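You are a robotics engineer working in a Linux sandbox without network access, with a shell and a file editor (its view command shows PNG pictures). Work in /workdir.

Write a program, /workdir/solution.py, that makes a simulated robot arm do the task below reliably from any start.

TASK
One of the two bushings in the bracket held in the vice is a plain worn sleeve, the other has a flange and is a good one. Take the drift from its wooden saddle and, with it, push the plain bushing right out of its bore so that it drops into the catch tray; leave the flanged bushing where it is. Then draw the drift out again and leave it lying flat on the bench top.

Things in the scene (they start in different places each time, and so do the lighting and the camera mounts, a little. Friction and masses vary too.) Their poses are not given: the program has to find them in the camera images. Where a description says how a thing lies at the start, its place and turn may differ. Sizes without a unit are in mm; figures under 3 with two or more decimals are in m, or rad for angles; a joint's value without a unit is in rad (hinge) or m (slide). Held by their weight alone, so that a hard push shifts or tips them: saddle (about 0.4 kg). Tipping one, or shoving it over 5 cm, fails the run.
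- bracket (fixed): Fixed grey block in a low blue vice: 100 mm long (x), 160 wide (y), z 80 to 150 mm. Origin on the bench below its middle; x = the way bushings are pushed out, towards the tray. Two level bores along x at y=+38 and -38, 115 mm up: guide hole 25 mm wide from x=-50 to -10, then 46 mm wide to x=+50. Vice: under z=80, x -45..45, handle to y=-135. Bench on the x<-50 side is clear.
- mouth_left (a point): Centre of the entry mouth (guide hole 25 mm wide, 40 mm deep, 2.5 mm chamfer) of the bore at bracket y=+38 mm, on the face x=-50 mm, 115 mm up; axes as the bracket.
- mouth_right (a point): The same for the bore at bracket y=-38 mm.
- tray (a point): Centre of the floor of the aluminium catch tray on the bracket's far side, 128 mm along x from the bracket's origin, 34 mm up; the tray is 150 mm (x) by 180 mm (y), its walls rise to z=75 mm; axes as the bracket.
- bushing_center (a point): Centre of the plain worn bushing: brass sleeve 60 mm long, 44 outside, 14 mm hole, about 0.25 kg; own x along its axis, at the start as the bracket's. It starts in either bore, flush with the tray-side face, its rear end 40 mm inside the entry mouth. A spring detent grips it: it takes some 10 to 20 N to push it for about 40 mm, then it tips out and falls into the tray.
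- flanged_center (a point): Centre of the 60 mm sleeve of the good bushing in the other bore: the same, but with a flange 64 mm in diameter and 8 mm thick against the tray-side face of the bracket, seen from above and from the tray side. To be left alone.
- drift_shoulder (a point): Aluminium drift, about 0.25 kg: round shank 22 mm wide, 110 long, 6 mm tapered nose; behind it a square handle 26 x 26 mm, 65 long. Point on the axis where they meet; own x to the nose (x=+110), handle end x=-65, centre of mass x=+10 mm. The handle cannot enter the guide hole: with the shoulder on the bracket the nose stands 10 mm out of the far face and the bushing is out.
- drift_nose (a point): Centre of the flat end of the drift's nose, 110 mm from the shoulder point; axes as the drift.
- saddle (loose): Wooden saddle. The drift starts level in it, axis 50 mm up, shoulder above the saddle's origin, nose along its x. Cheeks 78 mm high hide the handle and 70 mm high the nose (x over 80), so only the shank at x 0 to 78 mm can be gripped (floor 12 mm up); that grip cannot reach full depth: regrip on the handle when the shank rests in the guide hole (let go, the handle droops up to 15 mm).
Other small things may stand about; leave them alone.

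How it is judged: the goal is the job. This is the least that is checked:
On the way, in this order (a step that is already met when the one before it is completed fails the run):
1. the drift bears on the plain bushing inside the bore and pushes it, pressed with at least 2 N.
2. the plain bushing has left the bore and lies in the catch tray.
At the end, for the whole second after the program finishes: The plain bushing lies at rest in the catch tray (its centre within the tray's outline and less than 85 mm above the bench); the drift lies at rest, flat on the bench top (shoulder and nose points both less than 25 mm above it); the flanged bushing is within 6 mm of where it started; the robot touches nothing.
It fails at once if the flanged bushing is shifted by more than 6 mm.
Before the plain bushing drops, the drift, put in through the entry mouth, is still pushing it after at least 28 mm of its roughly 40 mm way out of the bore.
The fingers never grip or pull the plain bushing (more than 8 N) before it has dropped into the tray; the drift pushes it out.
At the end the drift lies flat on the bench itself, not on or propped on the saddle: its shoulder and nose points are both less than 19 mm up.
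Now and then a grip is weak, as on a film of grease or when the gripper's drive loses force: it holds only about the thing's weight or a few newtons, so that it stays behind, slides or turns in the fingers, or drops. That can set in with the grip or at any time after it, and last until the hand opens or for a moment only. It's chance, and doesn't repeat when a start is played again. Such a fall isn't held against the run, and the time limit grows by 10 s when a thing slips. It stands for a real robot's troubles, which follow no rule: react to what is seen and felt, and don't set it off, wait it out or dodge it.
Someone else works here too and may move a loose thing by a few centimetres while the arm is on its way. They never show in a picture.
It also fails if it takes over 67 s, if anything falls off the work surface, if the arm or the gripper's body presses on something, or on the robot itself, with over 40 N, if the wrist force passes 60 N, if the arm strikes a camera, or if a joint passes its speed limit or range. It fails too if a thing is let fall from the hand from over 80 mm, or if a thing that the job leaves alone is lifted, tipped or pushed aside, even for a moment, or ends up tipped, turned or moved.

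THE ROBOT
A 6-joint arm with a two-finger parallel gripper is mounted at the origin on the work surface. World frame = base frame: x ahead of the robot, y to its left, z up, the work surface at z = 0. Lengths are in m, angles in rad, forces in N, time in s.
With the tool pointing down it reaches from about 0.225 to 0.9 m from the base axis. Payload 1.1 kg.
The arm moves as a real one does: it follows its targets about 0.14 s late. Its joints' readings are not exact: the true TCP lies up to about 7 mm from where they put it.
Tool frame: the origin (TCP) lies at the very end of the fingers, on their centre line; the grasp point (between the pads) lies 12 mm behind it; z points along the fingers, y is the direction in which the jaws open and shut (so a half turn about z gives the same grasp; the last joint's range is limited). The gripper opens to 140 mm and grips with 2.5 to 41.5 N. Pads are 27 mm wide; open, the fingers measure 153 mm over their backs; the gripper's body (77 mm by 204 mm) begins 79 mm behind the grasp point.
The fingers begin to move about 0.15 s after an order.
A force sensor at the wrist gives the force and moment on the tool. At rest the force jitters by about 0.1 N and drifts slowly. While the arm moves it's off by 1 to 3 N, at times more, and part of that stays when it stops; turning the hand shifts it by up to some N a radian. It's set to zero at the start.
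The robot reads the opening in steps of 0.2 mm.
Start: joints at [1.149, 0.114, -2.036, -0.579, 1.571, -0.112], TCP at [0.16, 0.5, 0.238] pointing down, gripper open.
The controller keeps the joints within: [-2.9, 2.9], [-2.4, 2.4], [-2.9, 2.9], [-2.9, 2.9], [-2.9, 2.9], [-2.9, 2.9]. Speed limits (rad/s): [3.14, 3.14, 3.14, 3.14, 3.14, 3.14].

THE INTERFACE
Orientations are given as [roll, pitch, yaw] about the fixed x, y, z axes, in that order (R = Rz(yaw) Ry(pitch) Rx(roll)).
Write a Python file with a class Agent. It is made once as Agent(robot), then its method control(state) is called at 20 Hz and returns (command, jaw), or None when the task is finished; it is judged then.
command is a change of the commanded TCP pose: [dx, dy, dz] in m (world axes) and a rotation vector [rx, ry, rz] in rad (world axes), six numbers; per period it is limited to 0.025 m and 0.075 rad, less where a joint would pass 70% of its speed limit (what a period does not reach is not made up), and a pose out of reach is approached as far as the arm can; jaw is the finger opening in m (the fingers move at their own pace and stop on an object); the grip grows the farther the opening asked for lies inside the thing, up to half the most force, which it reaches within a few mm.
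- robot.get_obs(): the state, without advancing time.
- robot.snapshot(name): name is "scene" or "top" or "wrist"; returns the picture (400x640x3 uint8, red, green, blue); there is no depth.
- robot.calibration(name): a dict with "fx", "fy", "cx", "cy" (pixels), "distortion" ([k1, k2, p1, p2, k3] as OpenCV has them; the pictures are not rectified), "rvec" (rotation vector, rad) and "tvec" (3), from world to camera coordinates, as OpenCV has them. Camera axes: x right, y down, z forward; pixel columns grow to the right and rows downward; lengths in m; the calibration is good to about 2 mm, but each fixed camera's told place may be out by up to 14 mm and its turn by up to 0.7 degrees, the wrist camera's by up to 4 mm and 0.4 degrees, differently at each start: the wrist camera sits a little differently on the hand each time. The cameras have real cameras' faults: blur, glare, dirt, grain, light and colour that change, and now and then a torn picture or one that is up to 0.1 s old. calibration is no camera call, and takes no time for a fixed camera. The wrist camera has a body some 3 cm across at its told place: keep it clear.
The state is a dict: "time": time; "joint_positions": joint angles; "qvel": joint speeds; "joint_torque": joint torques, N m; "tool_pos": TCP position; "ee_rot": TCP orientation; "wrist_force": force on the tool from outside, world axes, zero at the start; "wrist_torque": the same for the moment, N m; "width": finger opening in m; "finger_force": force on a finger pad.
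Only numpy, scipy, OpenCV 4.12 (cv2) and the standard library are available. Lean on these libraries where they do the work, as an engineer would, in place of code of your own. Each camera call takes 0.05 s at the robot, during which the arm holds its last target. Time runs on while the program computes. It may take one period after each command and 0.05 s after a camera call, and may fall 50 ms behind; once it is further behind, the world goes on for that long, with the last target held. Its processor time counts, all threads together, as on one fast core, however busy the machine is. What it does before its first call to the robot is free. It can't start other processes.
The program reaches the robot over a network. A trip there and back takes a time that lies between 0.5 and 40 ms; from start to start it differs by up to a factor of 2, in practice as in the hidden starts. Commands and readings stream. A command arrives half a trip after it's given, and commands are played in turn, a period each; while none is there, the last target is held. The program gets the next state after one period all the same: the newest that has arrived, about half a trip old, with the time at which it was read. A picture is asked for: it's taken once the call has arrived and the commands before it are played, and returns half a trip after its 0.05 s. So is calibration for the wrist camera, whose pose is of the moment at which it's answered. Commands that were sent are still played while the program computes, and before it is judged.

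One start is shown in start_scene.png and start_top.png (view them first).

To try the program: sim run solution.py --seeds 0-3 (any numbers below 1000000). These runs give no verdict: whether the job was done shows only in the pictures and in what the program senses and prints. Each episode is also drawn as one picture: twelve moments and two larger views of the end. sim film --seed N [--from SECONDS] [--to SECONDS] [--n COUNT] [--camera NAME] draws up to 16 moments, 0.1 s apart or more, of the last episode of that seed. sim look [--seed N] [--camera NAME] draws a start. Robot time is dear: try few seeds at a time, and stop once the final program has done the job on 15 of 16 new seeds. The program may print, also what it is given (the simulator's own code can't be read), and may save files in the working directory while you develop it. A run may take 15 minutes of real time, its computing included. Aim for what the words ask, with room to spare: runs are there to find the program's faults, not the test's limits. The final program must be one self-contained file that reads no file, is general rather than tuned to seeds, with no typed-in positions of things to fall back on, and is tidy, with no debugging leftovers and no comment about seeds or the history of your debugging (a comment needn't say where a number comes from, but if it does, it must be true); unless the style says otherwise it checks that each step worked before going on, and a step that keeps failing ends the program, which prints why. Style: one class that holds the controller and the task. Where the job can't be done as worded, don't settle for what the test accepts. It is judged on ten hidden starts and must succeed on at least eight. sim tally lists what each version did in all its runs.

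View /workdir/start_scene.png

View /workdir/start_top.png

```bash
cd /workdir; ls -la; sim --help; sim run --help; sim look --help; sim film --help; nproc; python3 -V
```

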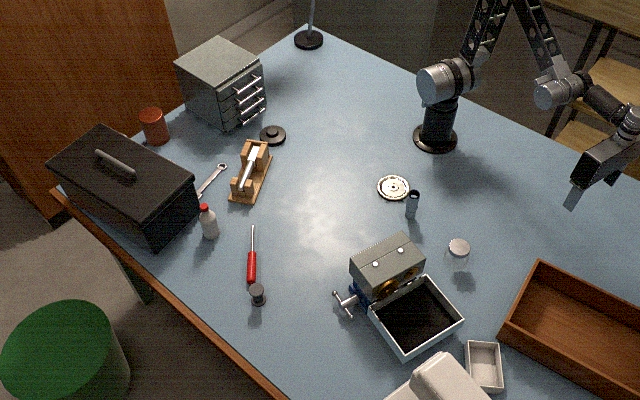

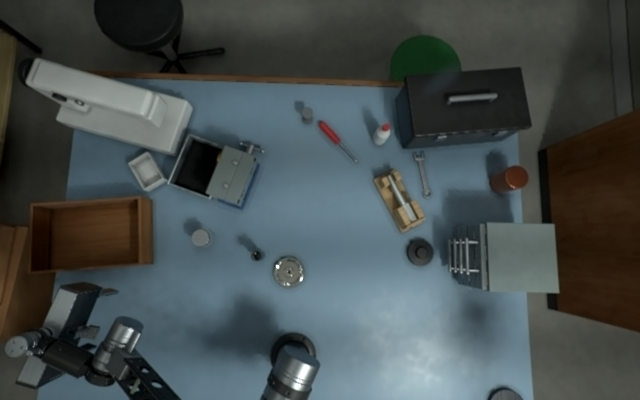

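```text
total 808
drwxr-xr-x  3 agent agent   4096 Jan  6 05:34 .
drwxr-xr-x 23 root  root    4096 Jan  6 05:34 ..
drwxr-xr-x  2 agent agent   4096 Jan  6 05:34 pics
-rw-r--r--  1 agent agent 539969 Jan  1  1970 start_scene.png
-rw-r--r--  1 agent agent 271925 Jan  1  1970 start_top.png
usage: sim [-h] {run,look,film,tally} ...

positional arguments:
  {run,look,film,tally}

options:
  -h, --help            show this help message and exit
usage: sim run [-h] [--seeds SEEDS] [--film] program

positional arguments:
  program

options:
  -h, --help     show this help message and exit
  --seeds SEEDS
  --film
usage: sim look [-h] [--seed SEED] [--camera CAMERA]

options:
  -h, --help       show this help message and exit
  --seed SEED
  --camera CAMERA
usage: sim film [-h] [--seed SEED] [--from START] [--to STOP] [--n N]
                [--camera CAMERA]

options:
  -h, --help       show this help message and exit
  --seed SEED
  --from START
  --to STOP
  --n N
  --camera CAMERA
4
Python 3.13.15
```

```bash
cd /workdir; for s in 0 1 2 3 4 5; do sim look --seed $s --camera top; sim look --seed $s --camera scene; done; sim look --seed 0 --camera wrist; ls pics; sim tally; python3 -c "import matplotlib, PIL"
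```

```text
picture: /workdir/pics/look_1.png
picture: /workdir/pics/look_2.png
picture: /workdir/pics/look_3.png
picture: /workdir/pics/look_4.png
picture: /workdir/pics/look_5.png
picture: /workdir/pics/look_6.png
picture: /workdir/pics/look_7.png
picture: /workdir/pics/look_8.png
picture: /workdir/pics/look_9.png
picture: /workdir/pics/look_10.png
picture: /workdir/pics/look_11.png
picture: /workdir/pics/look_12.png
picture: /workdir/pics/look_13.png
look_1.png
look_10.png
look_11.png
look_12.png
look_13.png
look_2.png
look_3.png
look_4.png
look_5.png
look_6.png
look_7.png
look_8.png
look_9.png
no runs yet
Traceback (most recent call last):
  File "<string>", line 1, in <module>
    import matplotlib, PIL
ModuleNotFoundError: No module named 'matplotlib'
```

```bash
cd /workdir; python3 -c "
import cv2,numpy as np
I=[cv2.imread(f'pics/look_{i}.png') for i in range(1,14)]
print(I[0].shape)
cv2.imwrite('a.png',np.vstack([np.hstack(I[2*i:2*i+2]) for i in range(3)]))
cv2.imwrite('b.png',np.vstack([np.hstack(I[2*i:2*i+2]) for i in range(3,6)]))
"
```

View /workdir/a.png

View /workdir/b.png

View /workdir/pics/look_13.png

```text
(400, 640, 3)
```

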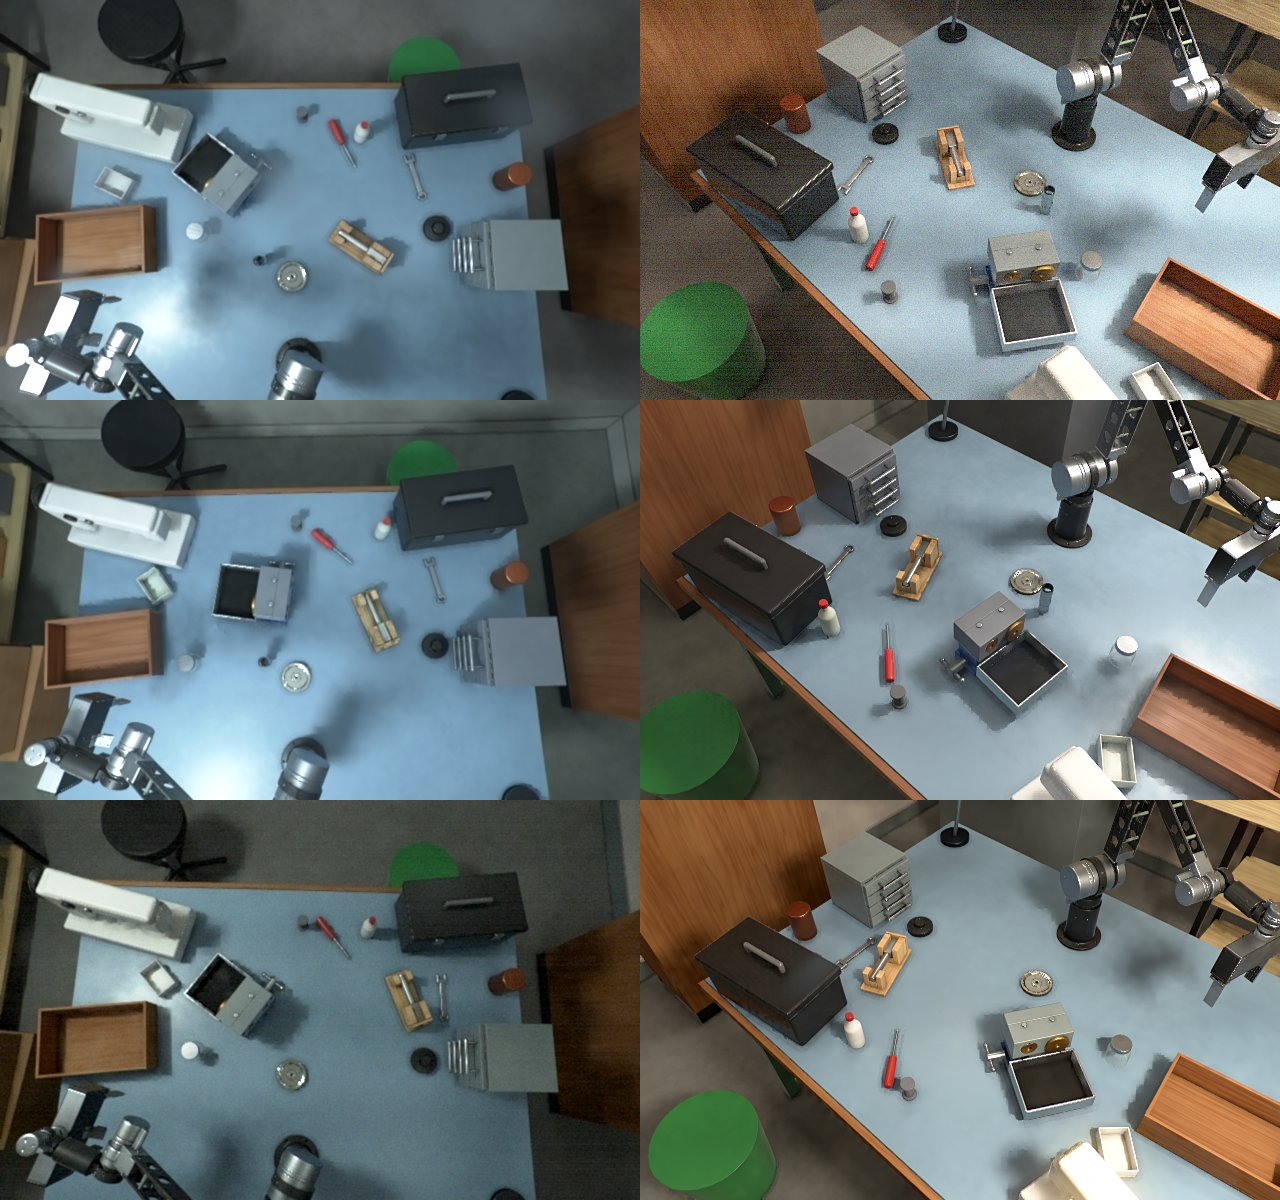

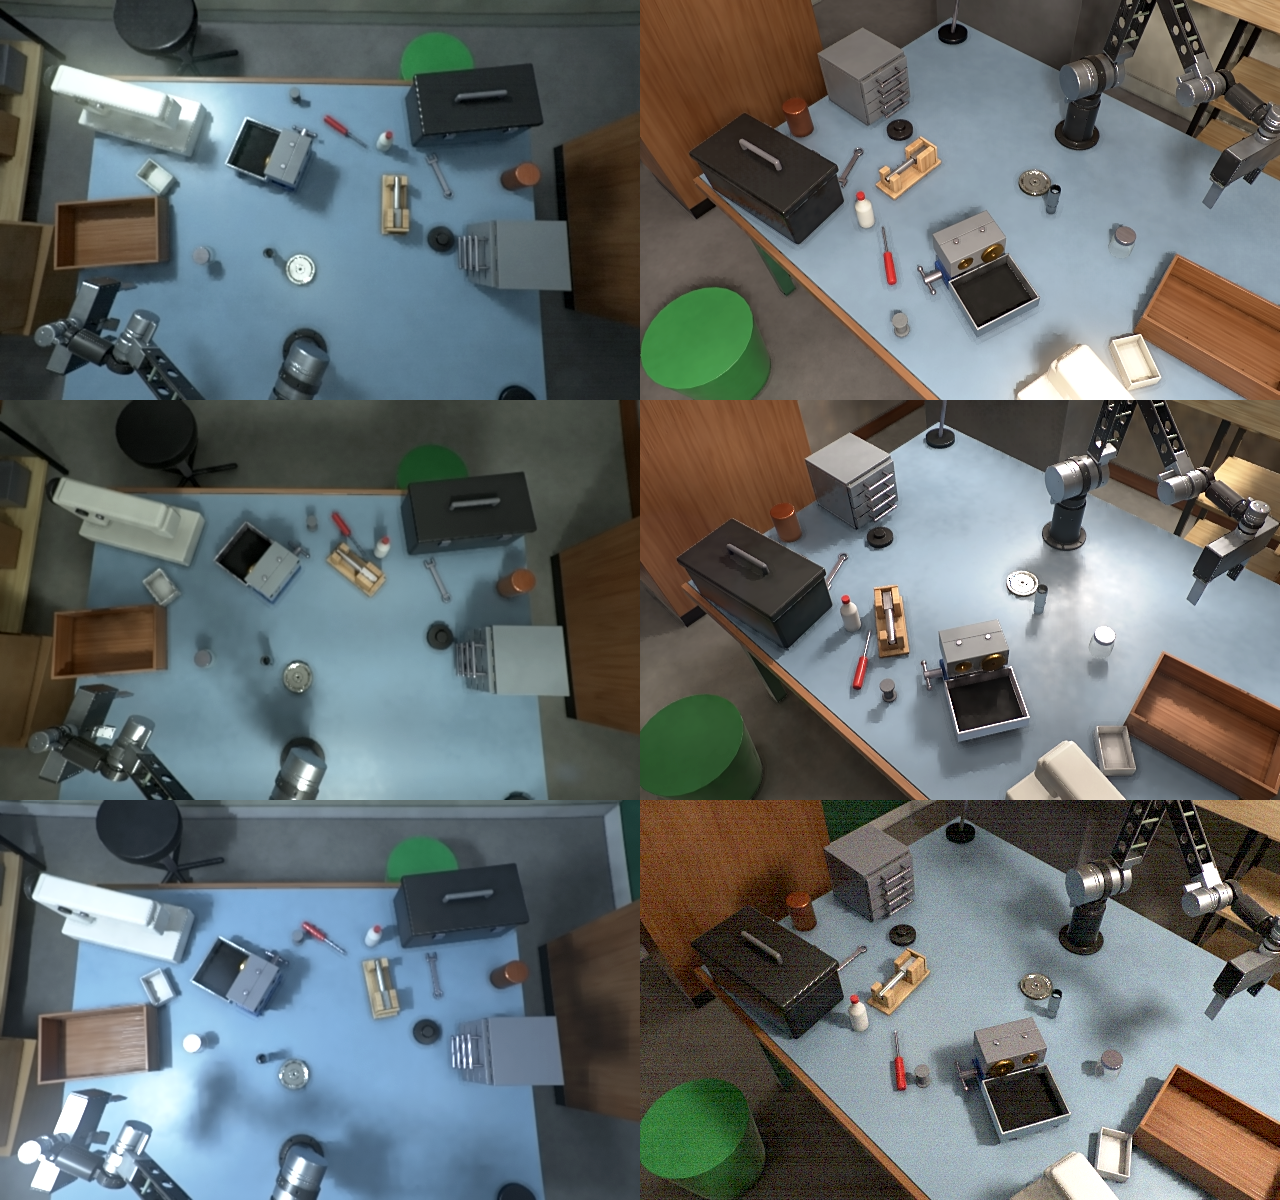

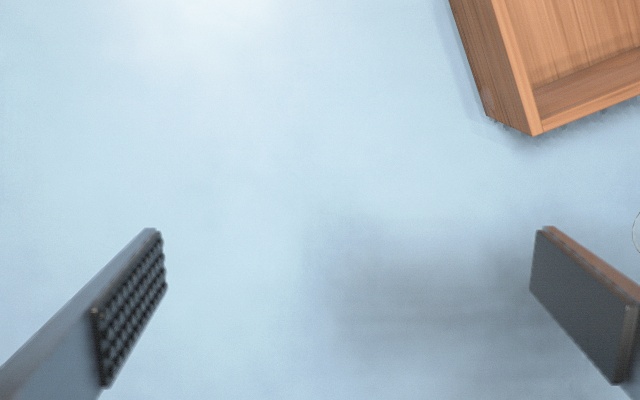

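```bash
cd /workdir; mkdir -p d; cat > probe.py <<'E'
import numpy as np, cv2, pickle, time
from scipy.spatial.transform import Rotation as Ro
np.set_printoptions(precision=4,suppress=True,linewidth=160)
class Agent:
    def __init__(s,robot):
        s.r=robot; s.g=s.run(); s.log=[]; s.pics=[]
    def control(s,st):
        s.st=st; s.log.append(st)
        return next(s.g,None)
    def snap(s,n):
        im=s.r.snapshot(n); s.pics.append((n,im,s.r.calibration(n),s.r.get_obs()))
    def go(s,p,R,T,jaw=0.14):
        p0,R0=s.p.copy(),s.R; rv=(R*R0.inv()).as_rotvec(); n=int(T*20)
        for i in range(1,n+1):
            u=i/n; u=u*u*(3-2*u)
            pn=p0+u*(np.array(p)-p0); Rn=Ro.from_rotvec(rv*u)*R0
            c=np.r_[pn-s.p,(Rn*s.R.inv()).as_rotvec()]; s.p,s.R=pn,Rn
            yield c,jaw
        for i in range(10): yield np.zeros(6),jaw
        print(s.st['time'],s.st['tool_pos']-s.p,s.st['joint_positions'],s.st['wrist_force'],s.st['width'])
    def run(s):
        print(s.st)
        s.p=np.array(s.st['tool_pos']); s.R=Ro.from_euler('xyz',s.st['ee_rot'])
        print(s.R.as_matrix())
        for n in ('top','scene','wrist'):
            s.snap(n); c=s.pics[-1][2]; print(n,c)
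            R=cv2.Rodrigues(np.array(c['rvec'],float))[0]; C=-R.T@np.array(c['tvec']); print(C)
        print(s.R.inv().apply(C-s.p), s.R.as_matrix().T@R.T)
        R0=s.R
        def Z(a): return Ro.from_euler('z',a)*R0
        yield from s.go([0.4,0.2,0.33],Z(0),2); s.snap('wrist')
        yield from s.go([0.5,0.05,0.3],Z(-0.7),2); s.snap('wrist')
        yield from s.go([0.4,-0.2,0.25],Z(-1.3),2,0.06); s.snap('wrist')
        yield from s.go([0.45,-0.1,0.3],Ro.from_euler('xyz',[0.3,0.3,0])*Z(-0.3),2,0.0); s.snap('wrist')
        for n in ('top','scene'): s.snap(n)
        pickle.dump((s.log,s.pics),open('d/probe.pkl','wb'))
E
sim run probe.py --seeds 0
```

```text
seed 0: ran (11.96 s)
  peaks (forces smoothed over 0.04 s; joint_speed as a share of its limit): {'wrist_N': 0.49, 'joint_speed': 0.21}
  printed:
    {'time': 0.0, 'joint_positions': array([ 1.149 ,  0.1138, -2.037 , -0.5778,  1.5708, -0.112 ]), 'qvel': array([ 0.0012, -0.001 , -0.0018, -0.0006, -0.0023,  0.    ]), 'joint_torque': array([  0.0056, -14.774 ,  10.2017,  -2.1449,  -0.0077,   0.0026]), 'tool_pos': array([0.1597, 0.4993, 0.2377]), 'ee_rot': array([-3.1413,  0.0022,  1.261 ]), 'wrist_force': array([0., 0., 0.]), 'wrist_torque': array([-0.0001, -0.001 ,  0.0006]), 'finger_force': 0.0, 'width': 0.13959}
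    [[ 0.3049  0.9524 -0.0009]
     [ 0.9524 -0.3049 -0.002 ]
     [-0.0022 -0.0003 -1.    ]]
    top {'fx': 355.4888888888889, 'fy': 355.4888888888889, 'cx': 319.5, 'cy': 199.5, 'distortion': array([-0.05,  0.06,  0.  ,  0.  ,  0.  ]), 'rvec': array([ 2.1267, -2.1543,  0.1711]), 'tvec': array([-0.0628,  0.5354,  1.1537])}
    [ 0.3472 -0.0659  1.2234]
    scene {'fx': 513.8888888888889, 'fy': 513.8888888888889, 'cx': 319.5, 'cy': 199.5, 'distortion': array([0., 0., 0., 0., 0.]), 'rvec': array([ 1.1035,  2.4998, -0.8562]), 'tvec': array([ 0.3693, -0.2072,  1.7512])}
    [1.1828 0.5478 1.2438]
    wrist {'fx': 489.59, 'fy': 489.59, 'cx': 316.41, 'cy': 177.19, 'distortion': array([0., 0., 0., 0., 0.]), 'rvec': array([-2.838 ,  0.4424,  0.0608]), 'tvec': array([0.0109, 0.4707, 0.5567])}
    [0.1733 0.5776 0.4098]
    [ 0.0784 -0.011  -0.1722] [[ 0.0005 -0.9638 -0.2665]
     [ 1.      0.0004  0.0002]
     [-0.0001 -0.2665  0.9638]]
    2.7 [0.0001 0.0009 0.0007] [ 0.334  -0.1683 -2.0392 -0.2999  1.5708 -0.9277] [ 0.0251  0.3241 -0.2692] 0.13959
    5.2833 [0.0003 0.0009 0.0009] [-0.0156 -0.0104 -1.982  -0.4011  1.5707 -0.5769] [ 0.5233 -0.123  -0.1444] 0.13959
    7.8583 [0.0004 0.0009 0.0008] [-0.5929 -0.0818 -2.1972 -0.5447  1.5707 -0.5545] [ 0.7207 -0.5673  0.0369] 0.059994
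    10.4417 [0.0002 0.0006 0.0008] [-0.4235  0.0758 -1.7846  0.1037  1.7248 -1.3694] [0.2228 0.1574 0.2812] 0.000396
seed 0 drawn, picture: /workdir/pics/film_1_0.png
1 run
```

```bash
cd /workdir; python3 -c "
import cv2,numpy as np,pickle
L,P=pickle.load(open('d/probe.pkl','rb'))
I=[p[1][:,:,::-1] for p in P[3:]]
cv2.imwrite('a.png',np.vstack([np.hstack(I[2*i:2*i+2]) for i in range(3)]))
"
```

View /workdir/a.png

View /workdir/pics/film_1_0.png

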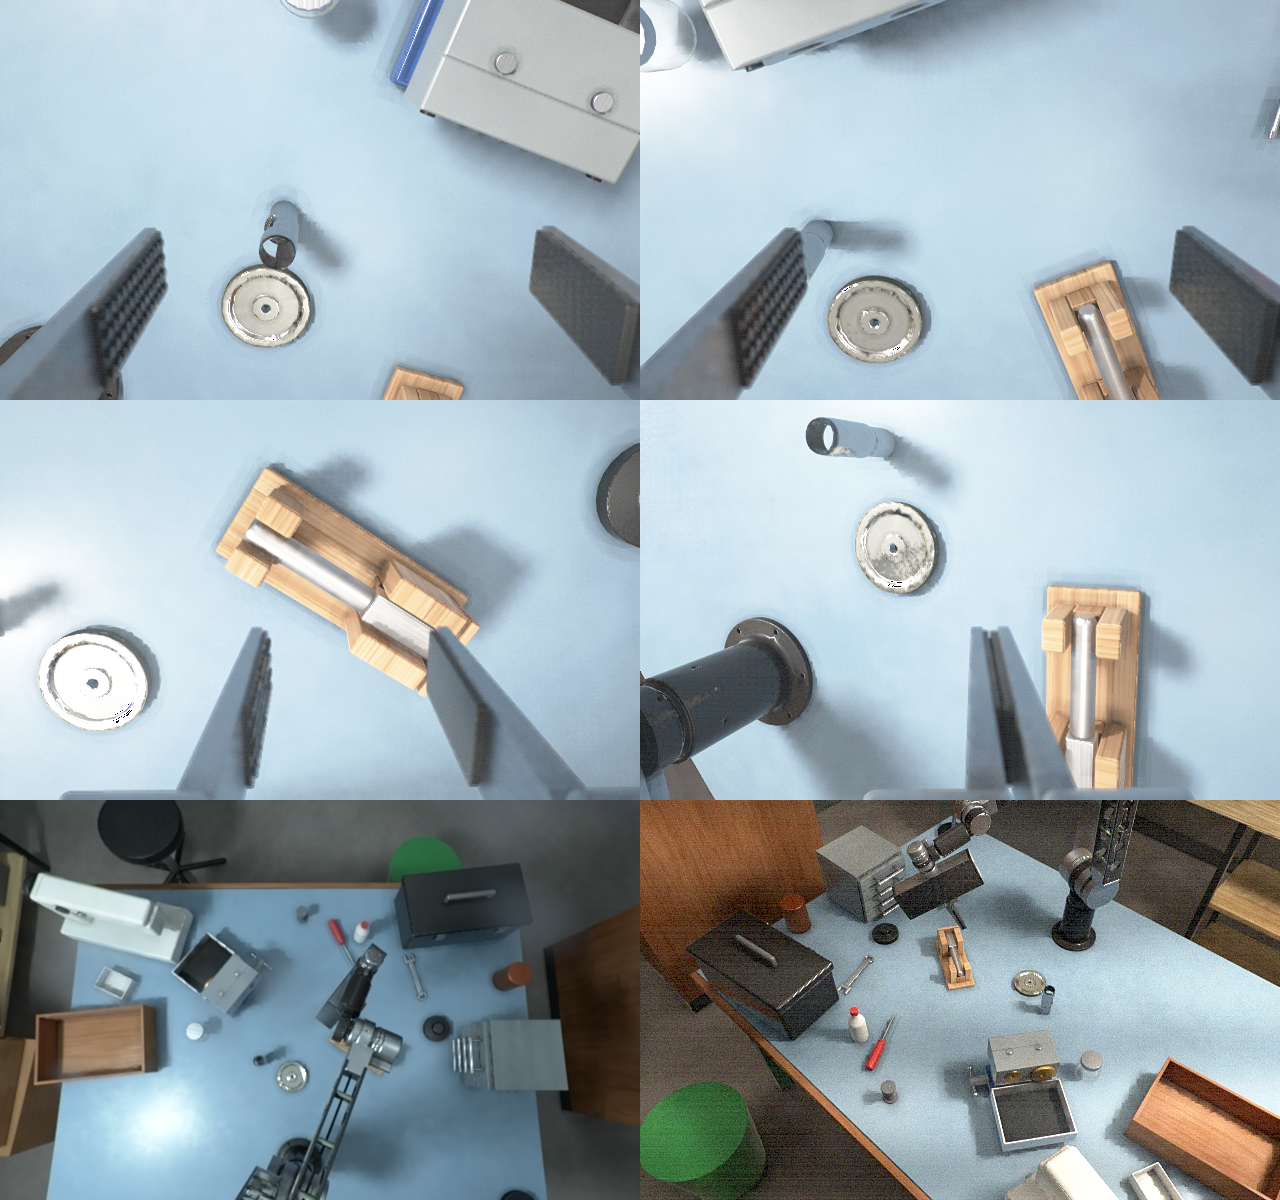

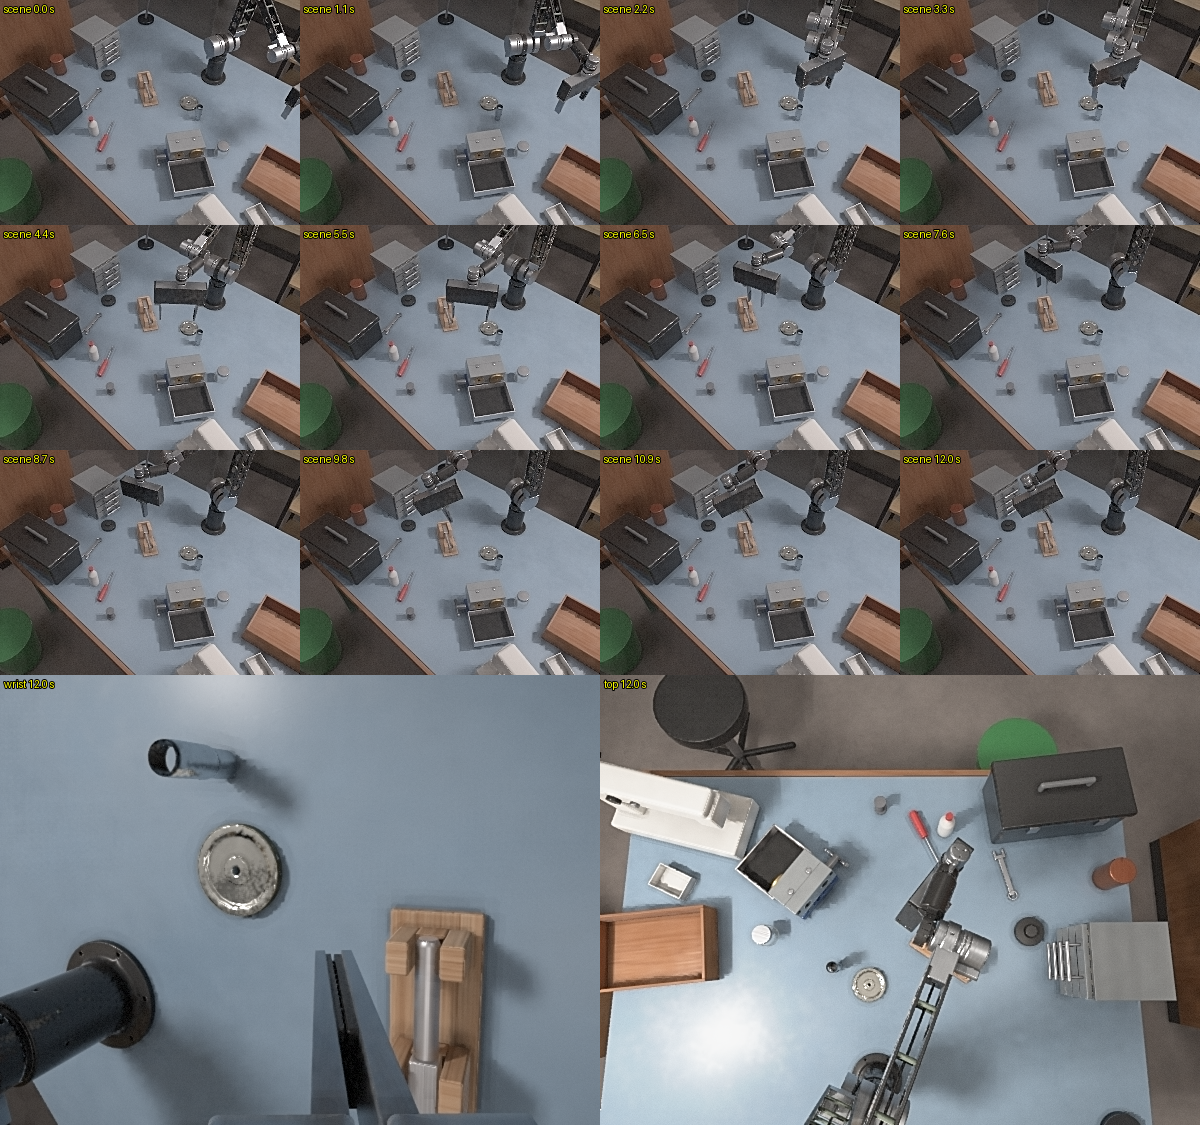

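```bash
cd /workdir; cat > probe2.py <<'E'
import numpy as np, pickle, time, os
class Agent:
    def __init__(s,robot): s.r=robot
    def control(s,st):
        P={n:(s.r.snapshot(n),s.r.calibration(n)) for n in ('top','scene','wrist')}
        P['st']=st
        k='d/fix_%d_%d.pkl'%(time.time()*1000,os.getpid()); pickle.dump(P,open(k,'wb')); print(k)
E
sim run probe2.py --seeds 0-19 > o.txt; python3 - <<'E'
import re,os,pickle,numpy as np,cv2
from scipy.spatial.transform import Rotation as Ro
np.set_printoptions(precision=4,suppress=True,linewidth=160)
t=open('/workdir/o.txt').read()
def rel(c,st):
    R=cv2.Rodrigues(np.array(c['rvec'],float))[0]; C=-R.T@np.array(c['tvec']); T=Ro.from_euler('xyz',st['ee_rot'])
    return T.inv().apply(C-st['tool_pos']), (T.inv()*Ro.from_matrix(R.T)).as_euler('xyz',degrees=True)
for s,f in re.findall(r'seed (\d+): ran.*?(d/fix_\S+)',t,re.S):
    os.rename(f,f'd/f{s}.pkl'); P=pickle.load(open(f'd/f{s}.pkl','rb')); c=P['wrist'][1]; print(s,*rel(c,P['st']),c['fx'],c['cx'],c['distortion'])
L,P=pickle.load(open('d/probe.pkl','rb'))
for n,im,c,st in P:
    if n=='wrist': print(*rel(c,st))
for s in L[:70:2]: print(round(s['time'],3),s['tool_pos'],s['wrist_force'],s['wrist_torque'])
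E
```

```text
0 [ 0.0784 -0.011  -0.1722] [-15.4558   0.0042  89.9738] 489.59 316.41 [0. 0. 0. 0. 0.]
1 [ 0.0784 -0.011  -0.1722] [-15.4557   0.0042  89.9736] 489.59 316.41 [0. 0. 0. 0. 0.]
2 [ 0.0784 -0.011  -0.1722] [-15.4557   0.0041  89.9737] 489.59 316.41 [0. 0. 0. 0. 0.]
3 [ 0.0784 -0.011  -0.1722] [-15.4556   0.0044  89.9737] 489.59 316.41 [0. 0. 0. 0. 0.]
4 [ 0.0784 -0.011  -0.1722] [-15.4555   0.0043  89.9737] 489.59 316.41 [0. 0. 0. 0. 0.]
5 [ 0.0784 -0.011  -0.1722] [-15.4559   0.0042  89.9739] 489.59 316.41 [0. 0. 0. 0. 0.]
6 [ 0.0784 -0.011  -0.1722] [-15.4558   0.004   89.9734] 489.59 316.41 [0. 0. 0. 0. 0.]
7 [ 0.0784 -0.011  -0.1722] [-15.4558   0.0042  89.9737] 489.59 316.41 [0. 0. 0. 0. 0.]
8 [ 0.0784 -0.011  -0.1722] [-15.4554   0.0044  89.9735] 489.59 316.41 [0. 0. 0. 0. 0.]
9 [ 0.0784 -0.011  -0.1722] [-15.4557   0.0041  89.9737] 489.59 316.41 [0. 0. 0. 0. 0.]
10 [ 0.0784 -0.011  -0.1722] [-15.4554   0.0043  89.9738] 489.59 316.41 [0. 0. 0. 0. 0.]
11 [ 0.0784 -0.011  -0.1722] [-15.4558   0.0043  89.9736] 489.59 316.41 [0. 0. 0. 0. 0.]
12 [ 0.0784 -0.011  -0.1722] [-15.4556   0.0043  89.9737] 489.59 316.41 [0. 0. 0. 0. 0.]
13 [ 0.0784 -0.011  -0.1722] [-15.4557   0.0042  89.9738] 489.59 316.41 [0. 0. 0. 0. 0.]
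14 [ 0.0784 -0.011  -0.1722] [-15.4554   0.0046  89.9735] 489.59 316.41 [0. 0. 0. 0. 0.]
15 [ 0.0784 -0.011  -0.1722] [-15.4555   0.0042  89.9735] 489.59 316.41 [0. 0. 0. 0. 0.]
16 [ 0.0784 -0.011  -0.1722] [-15.4557   0.0043  89.9736] 489.59 316.41 [0. 0. 0. 0. 0.]
17 [ 0.0784 -0.011  -0.1722] [-15.4555   0.0042  89.9734] 489.59 316.41 [0. 0. 0. 0. 0.]
18 [ 0.0784 -0.011  -0.1722] [-15.4558   0.0041  89.9737] 489.59 316.41 [0. 0. 0. 0. 0.]
19 [ 0.0784 -0.011  -0.1722] [-15.4557   0.0042  89.9736] 489.59 316.41 [0. 0. 0. 0. 0.]
[ 0.0784 -0.011  -0.1722] [-15.4563   0.004   89.9735]
[ 0.0784 -0.011  -0.1722] [-15.4564   0.0042  89.9737]
[ 0.0784 -0.011  -0.1722] [-15.4562   0.0042  89.9736]
[ 0.0784 -0.011  -0.1722] [-15.4564   0.0042  89.9735]
[ 0.0784 -0.011  -0.1722] [-15.4562   0.0042  89.9736]
0.0 [0.1597 0.4993 0.2377] [0. 0. 0.] [-0.0001 -0.001   0.0006]
0.3 [0.1597 0.4993 0.2378] [-0.1381  0.0655 -0.0804] [-0.0071 -0.0069  0.0042]
0.4 [0.1606 0.4988 0.2386] [-0.7357  0.4678  0.3289] [ 0.014   0.0203 -0.0048]
0.5 [0.1642 0.4947 0.2402] [-0.4554  0.5484  0.2276] [0.029  0.0264 0.0074]
0.6 [0.1707 0.4865 0.2426] [-1.1921  0.258  -0.1725] [0.0215 0.0282 0.0005]
0.7 [0.1801 0.475  0.2463] [-1.4109  0.2457  0.0563] [0.0174 0.0189 0.0004]
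0.8 [0.1918 0.4607 0.2508] [-1.0422  0.6352 -0.7315] [ 0.0228  0.0082 -0.0118]
0.9 [0.2053 0.444  0.2561] [-1.0891 -0.5939 -0.4291] [0.0208 0.0086 0.005 ]
1.0 [0.2203 0.4253 0.2619] [ 0.1846  0.5284 -1.0589] [ 0.0016  0.0058 -0.0064]
1.1 [0.2366 0.4051 0.2682] [-0.0572  0.1317 -0.4467] [ 0.0094  0.0085 -0.0124]
1.2 [0.2538 0.3837 0.2749] [ 1.0809  1.5061 -0.6213] [0.0141 0.0112 0.0022]
1.3 [0.2715 0.3616 0.2818] [-1.7678 -0.2055 -0.4603] [ 0.0165  0.0008 -0.0092]
1.4 [0.2893 0.3391 0.2884] [ 0.0678  1.9978 -0.6108] [ 0.0099  0.0092 -0.0094]
1.5 [0.3064 0.3166 0.2943] [ 0.4429  1.2389 -0.1891] [ 0.001  -0.0039 -0.0196]
1.6 [0.3235 0.2952 0.3009] [0.0395 1.2819 0.5519] [-0.0021 -0.0108 -0.0007]
1.7 [0.3398 0.2749 0.3072] [ 0.1401  0.1194 -0.1804] [-0.0191  0.0054 -0.0008]
1.8 [0.3547 0.2561 0.3129] [-0.8469  0.7442 -0.353 ] [-0.019  -0.0171  0.0016]
1.9 [0.3681 0.2393 0.3181] [ 0.8124 -0.223  -0.086 ] [-0.0216 -0.0235 -0.0032]
2.0 [0.3794 0.225  0.323 ] [ 0.3173 -0.474   0.5198] [-0.0185 -0.016  -0.0007]
2.1 [0.3885 0.2135 0.3267] [-0.0952 -0.1766  0.8792] [-0.0275 -0.01    0.0032]
2.2 [0.3951 0.2057 0.3292] [-0.6959 -0.6138  0.2245] [-0.0296 -0.0241  0.0019]
2.3 [0.3987 0.2018 0.3303] [0.0299 0.3675 0.362 ] [-0.0188 -0.0272 -0.0059]
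2.4 [0.3997 0.2009 0.3305] [-0.0252  0.1939 -0.2396] [-0.0123  0.0123  0.0004]
2.5 [0.3999 0.2009 0.3305] [-0.2248  0.0756  0.0544] [ 0.0084 -0.0209  0.0003]
2.6 [0.4    0.2009 0.3306] [-0.1524  0.1095 -0.0269] [-0.0025  0.0051  0.0014]
2.7 [0.4001 0.2009 0.3307] [ 0.0251  0.3241 -0.2692] [-0.0038 -0.0069 -0.0092]
2.883 [0.4002 0.2008 0.3307] [-0.0938 -0.0711 -0.0993] [ 0.0121  0.0089 -0.0083]
2.983 [0.4006 0.2001 0.3306] [-0.0609 -0.05    0.1961] [ 0.0256 -0.004   0.0145]
3.083 [0.4019 0.1978 0.3301] [0.29   0.9637 0.2478] [ 0.0174  0.012  -0.0025]
3.183 [0.4049 0.1939 0.3296] [-0.2453 -0.1117 -0.4369] [ 0.0126 -0.0062  0.0146]
3.283 [0.4089 0.1882 0.3287] [ 0.2829 -0.1255 -0.0989] [-0.0063  0.0036  0.0178]
3.383 [0.4138 0.181  0.3274] [-0.3777 -0.053  -0.7075] [ 0.0016 -0.01   -0.0092]
3.483 [0.4194 0.1726 0.3256] [ 0.0568  1.1747 -0.3816] [ 0.0237 -0.0064  0.0077]
3.583 [0.4255 0.1631 0.3233] [ 0.0042 -0.1217 -0.0174] [-0.0005 -0.0099 -0.0007]
3.683 [0.4317 0.1528 0.3205] [ 0.1334 -0.1844  0.2174] [ 0.0164 -0.0164 -0.0044]
```

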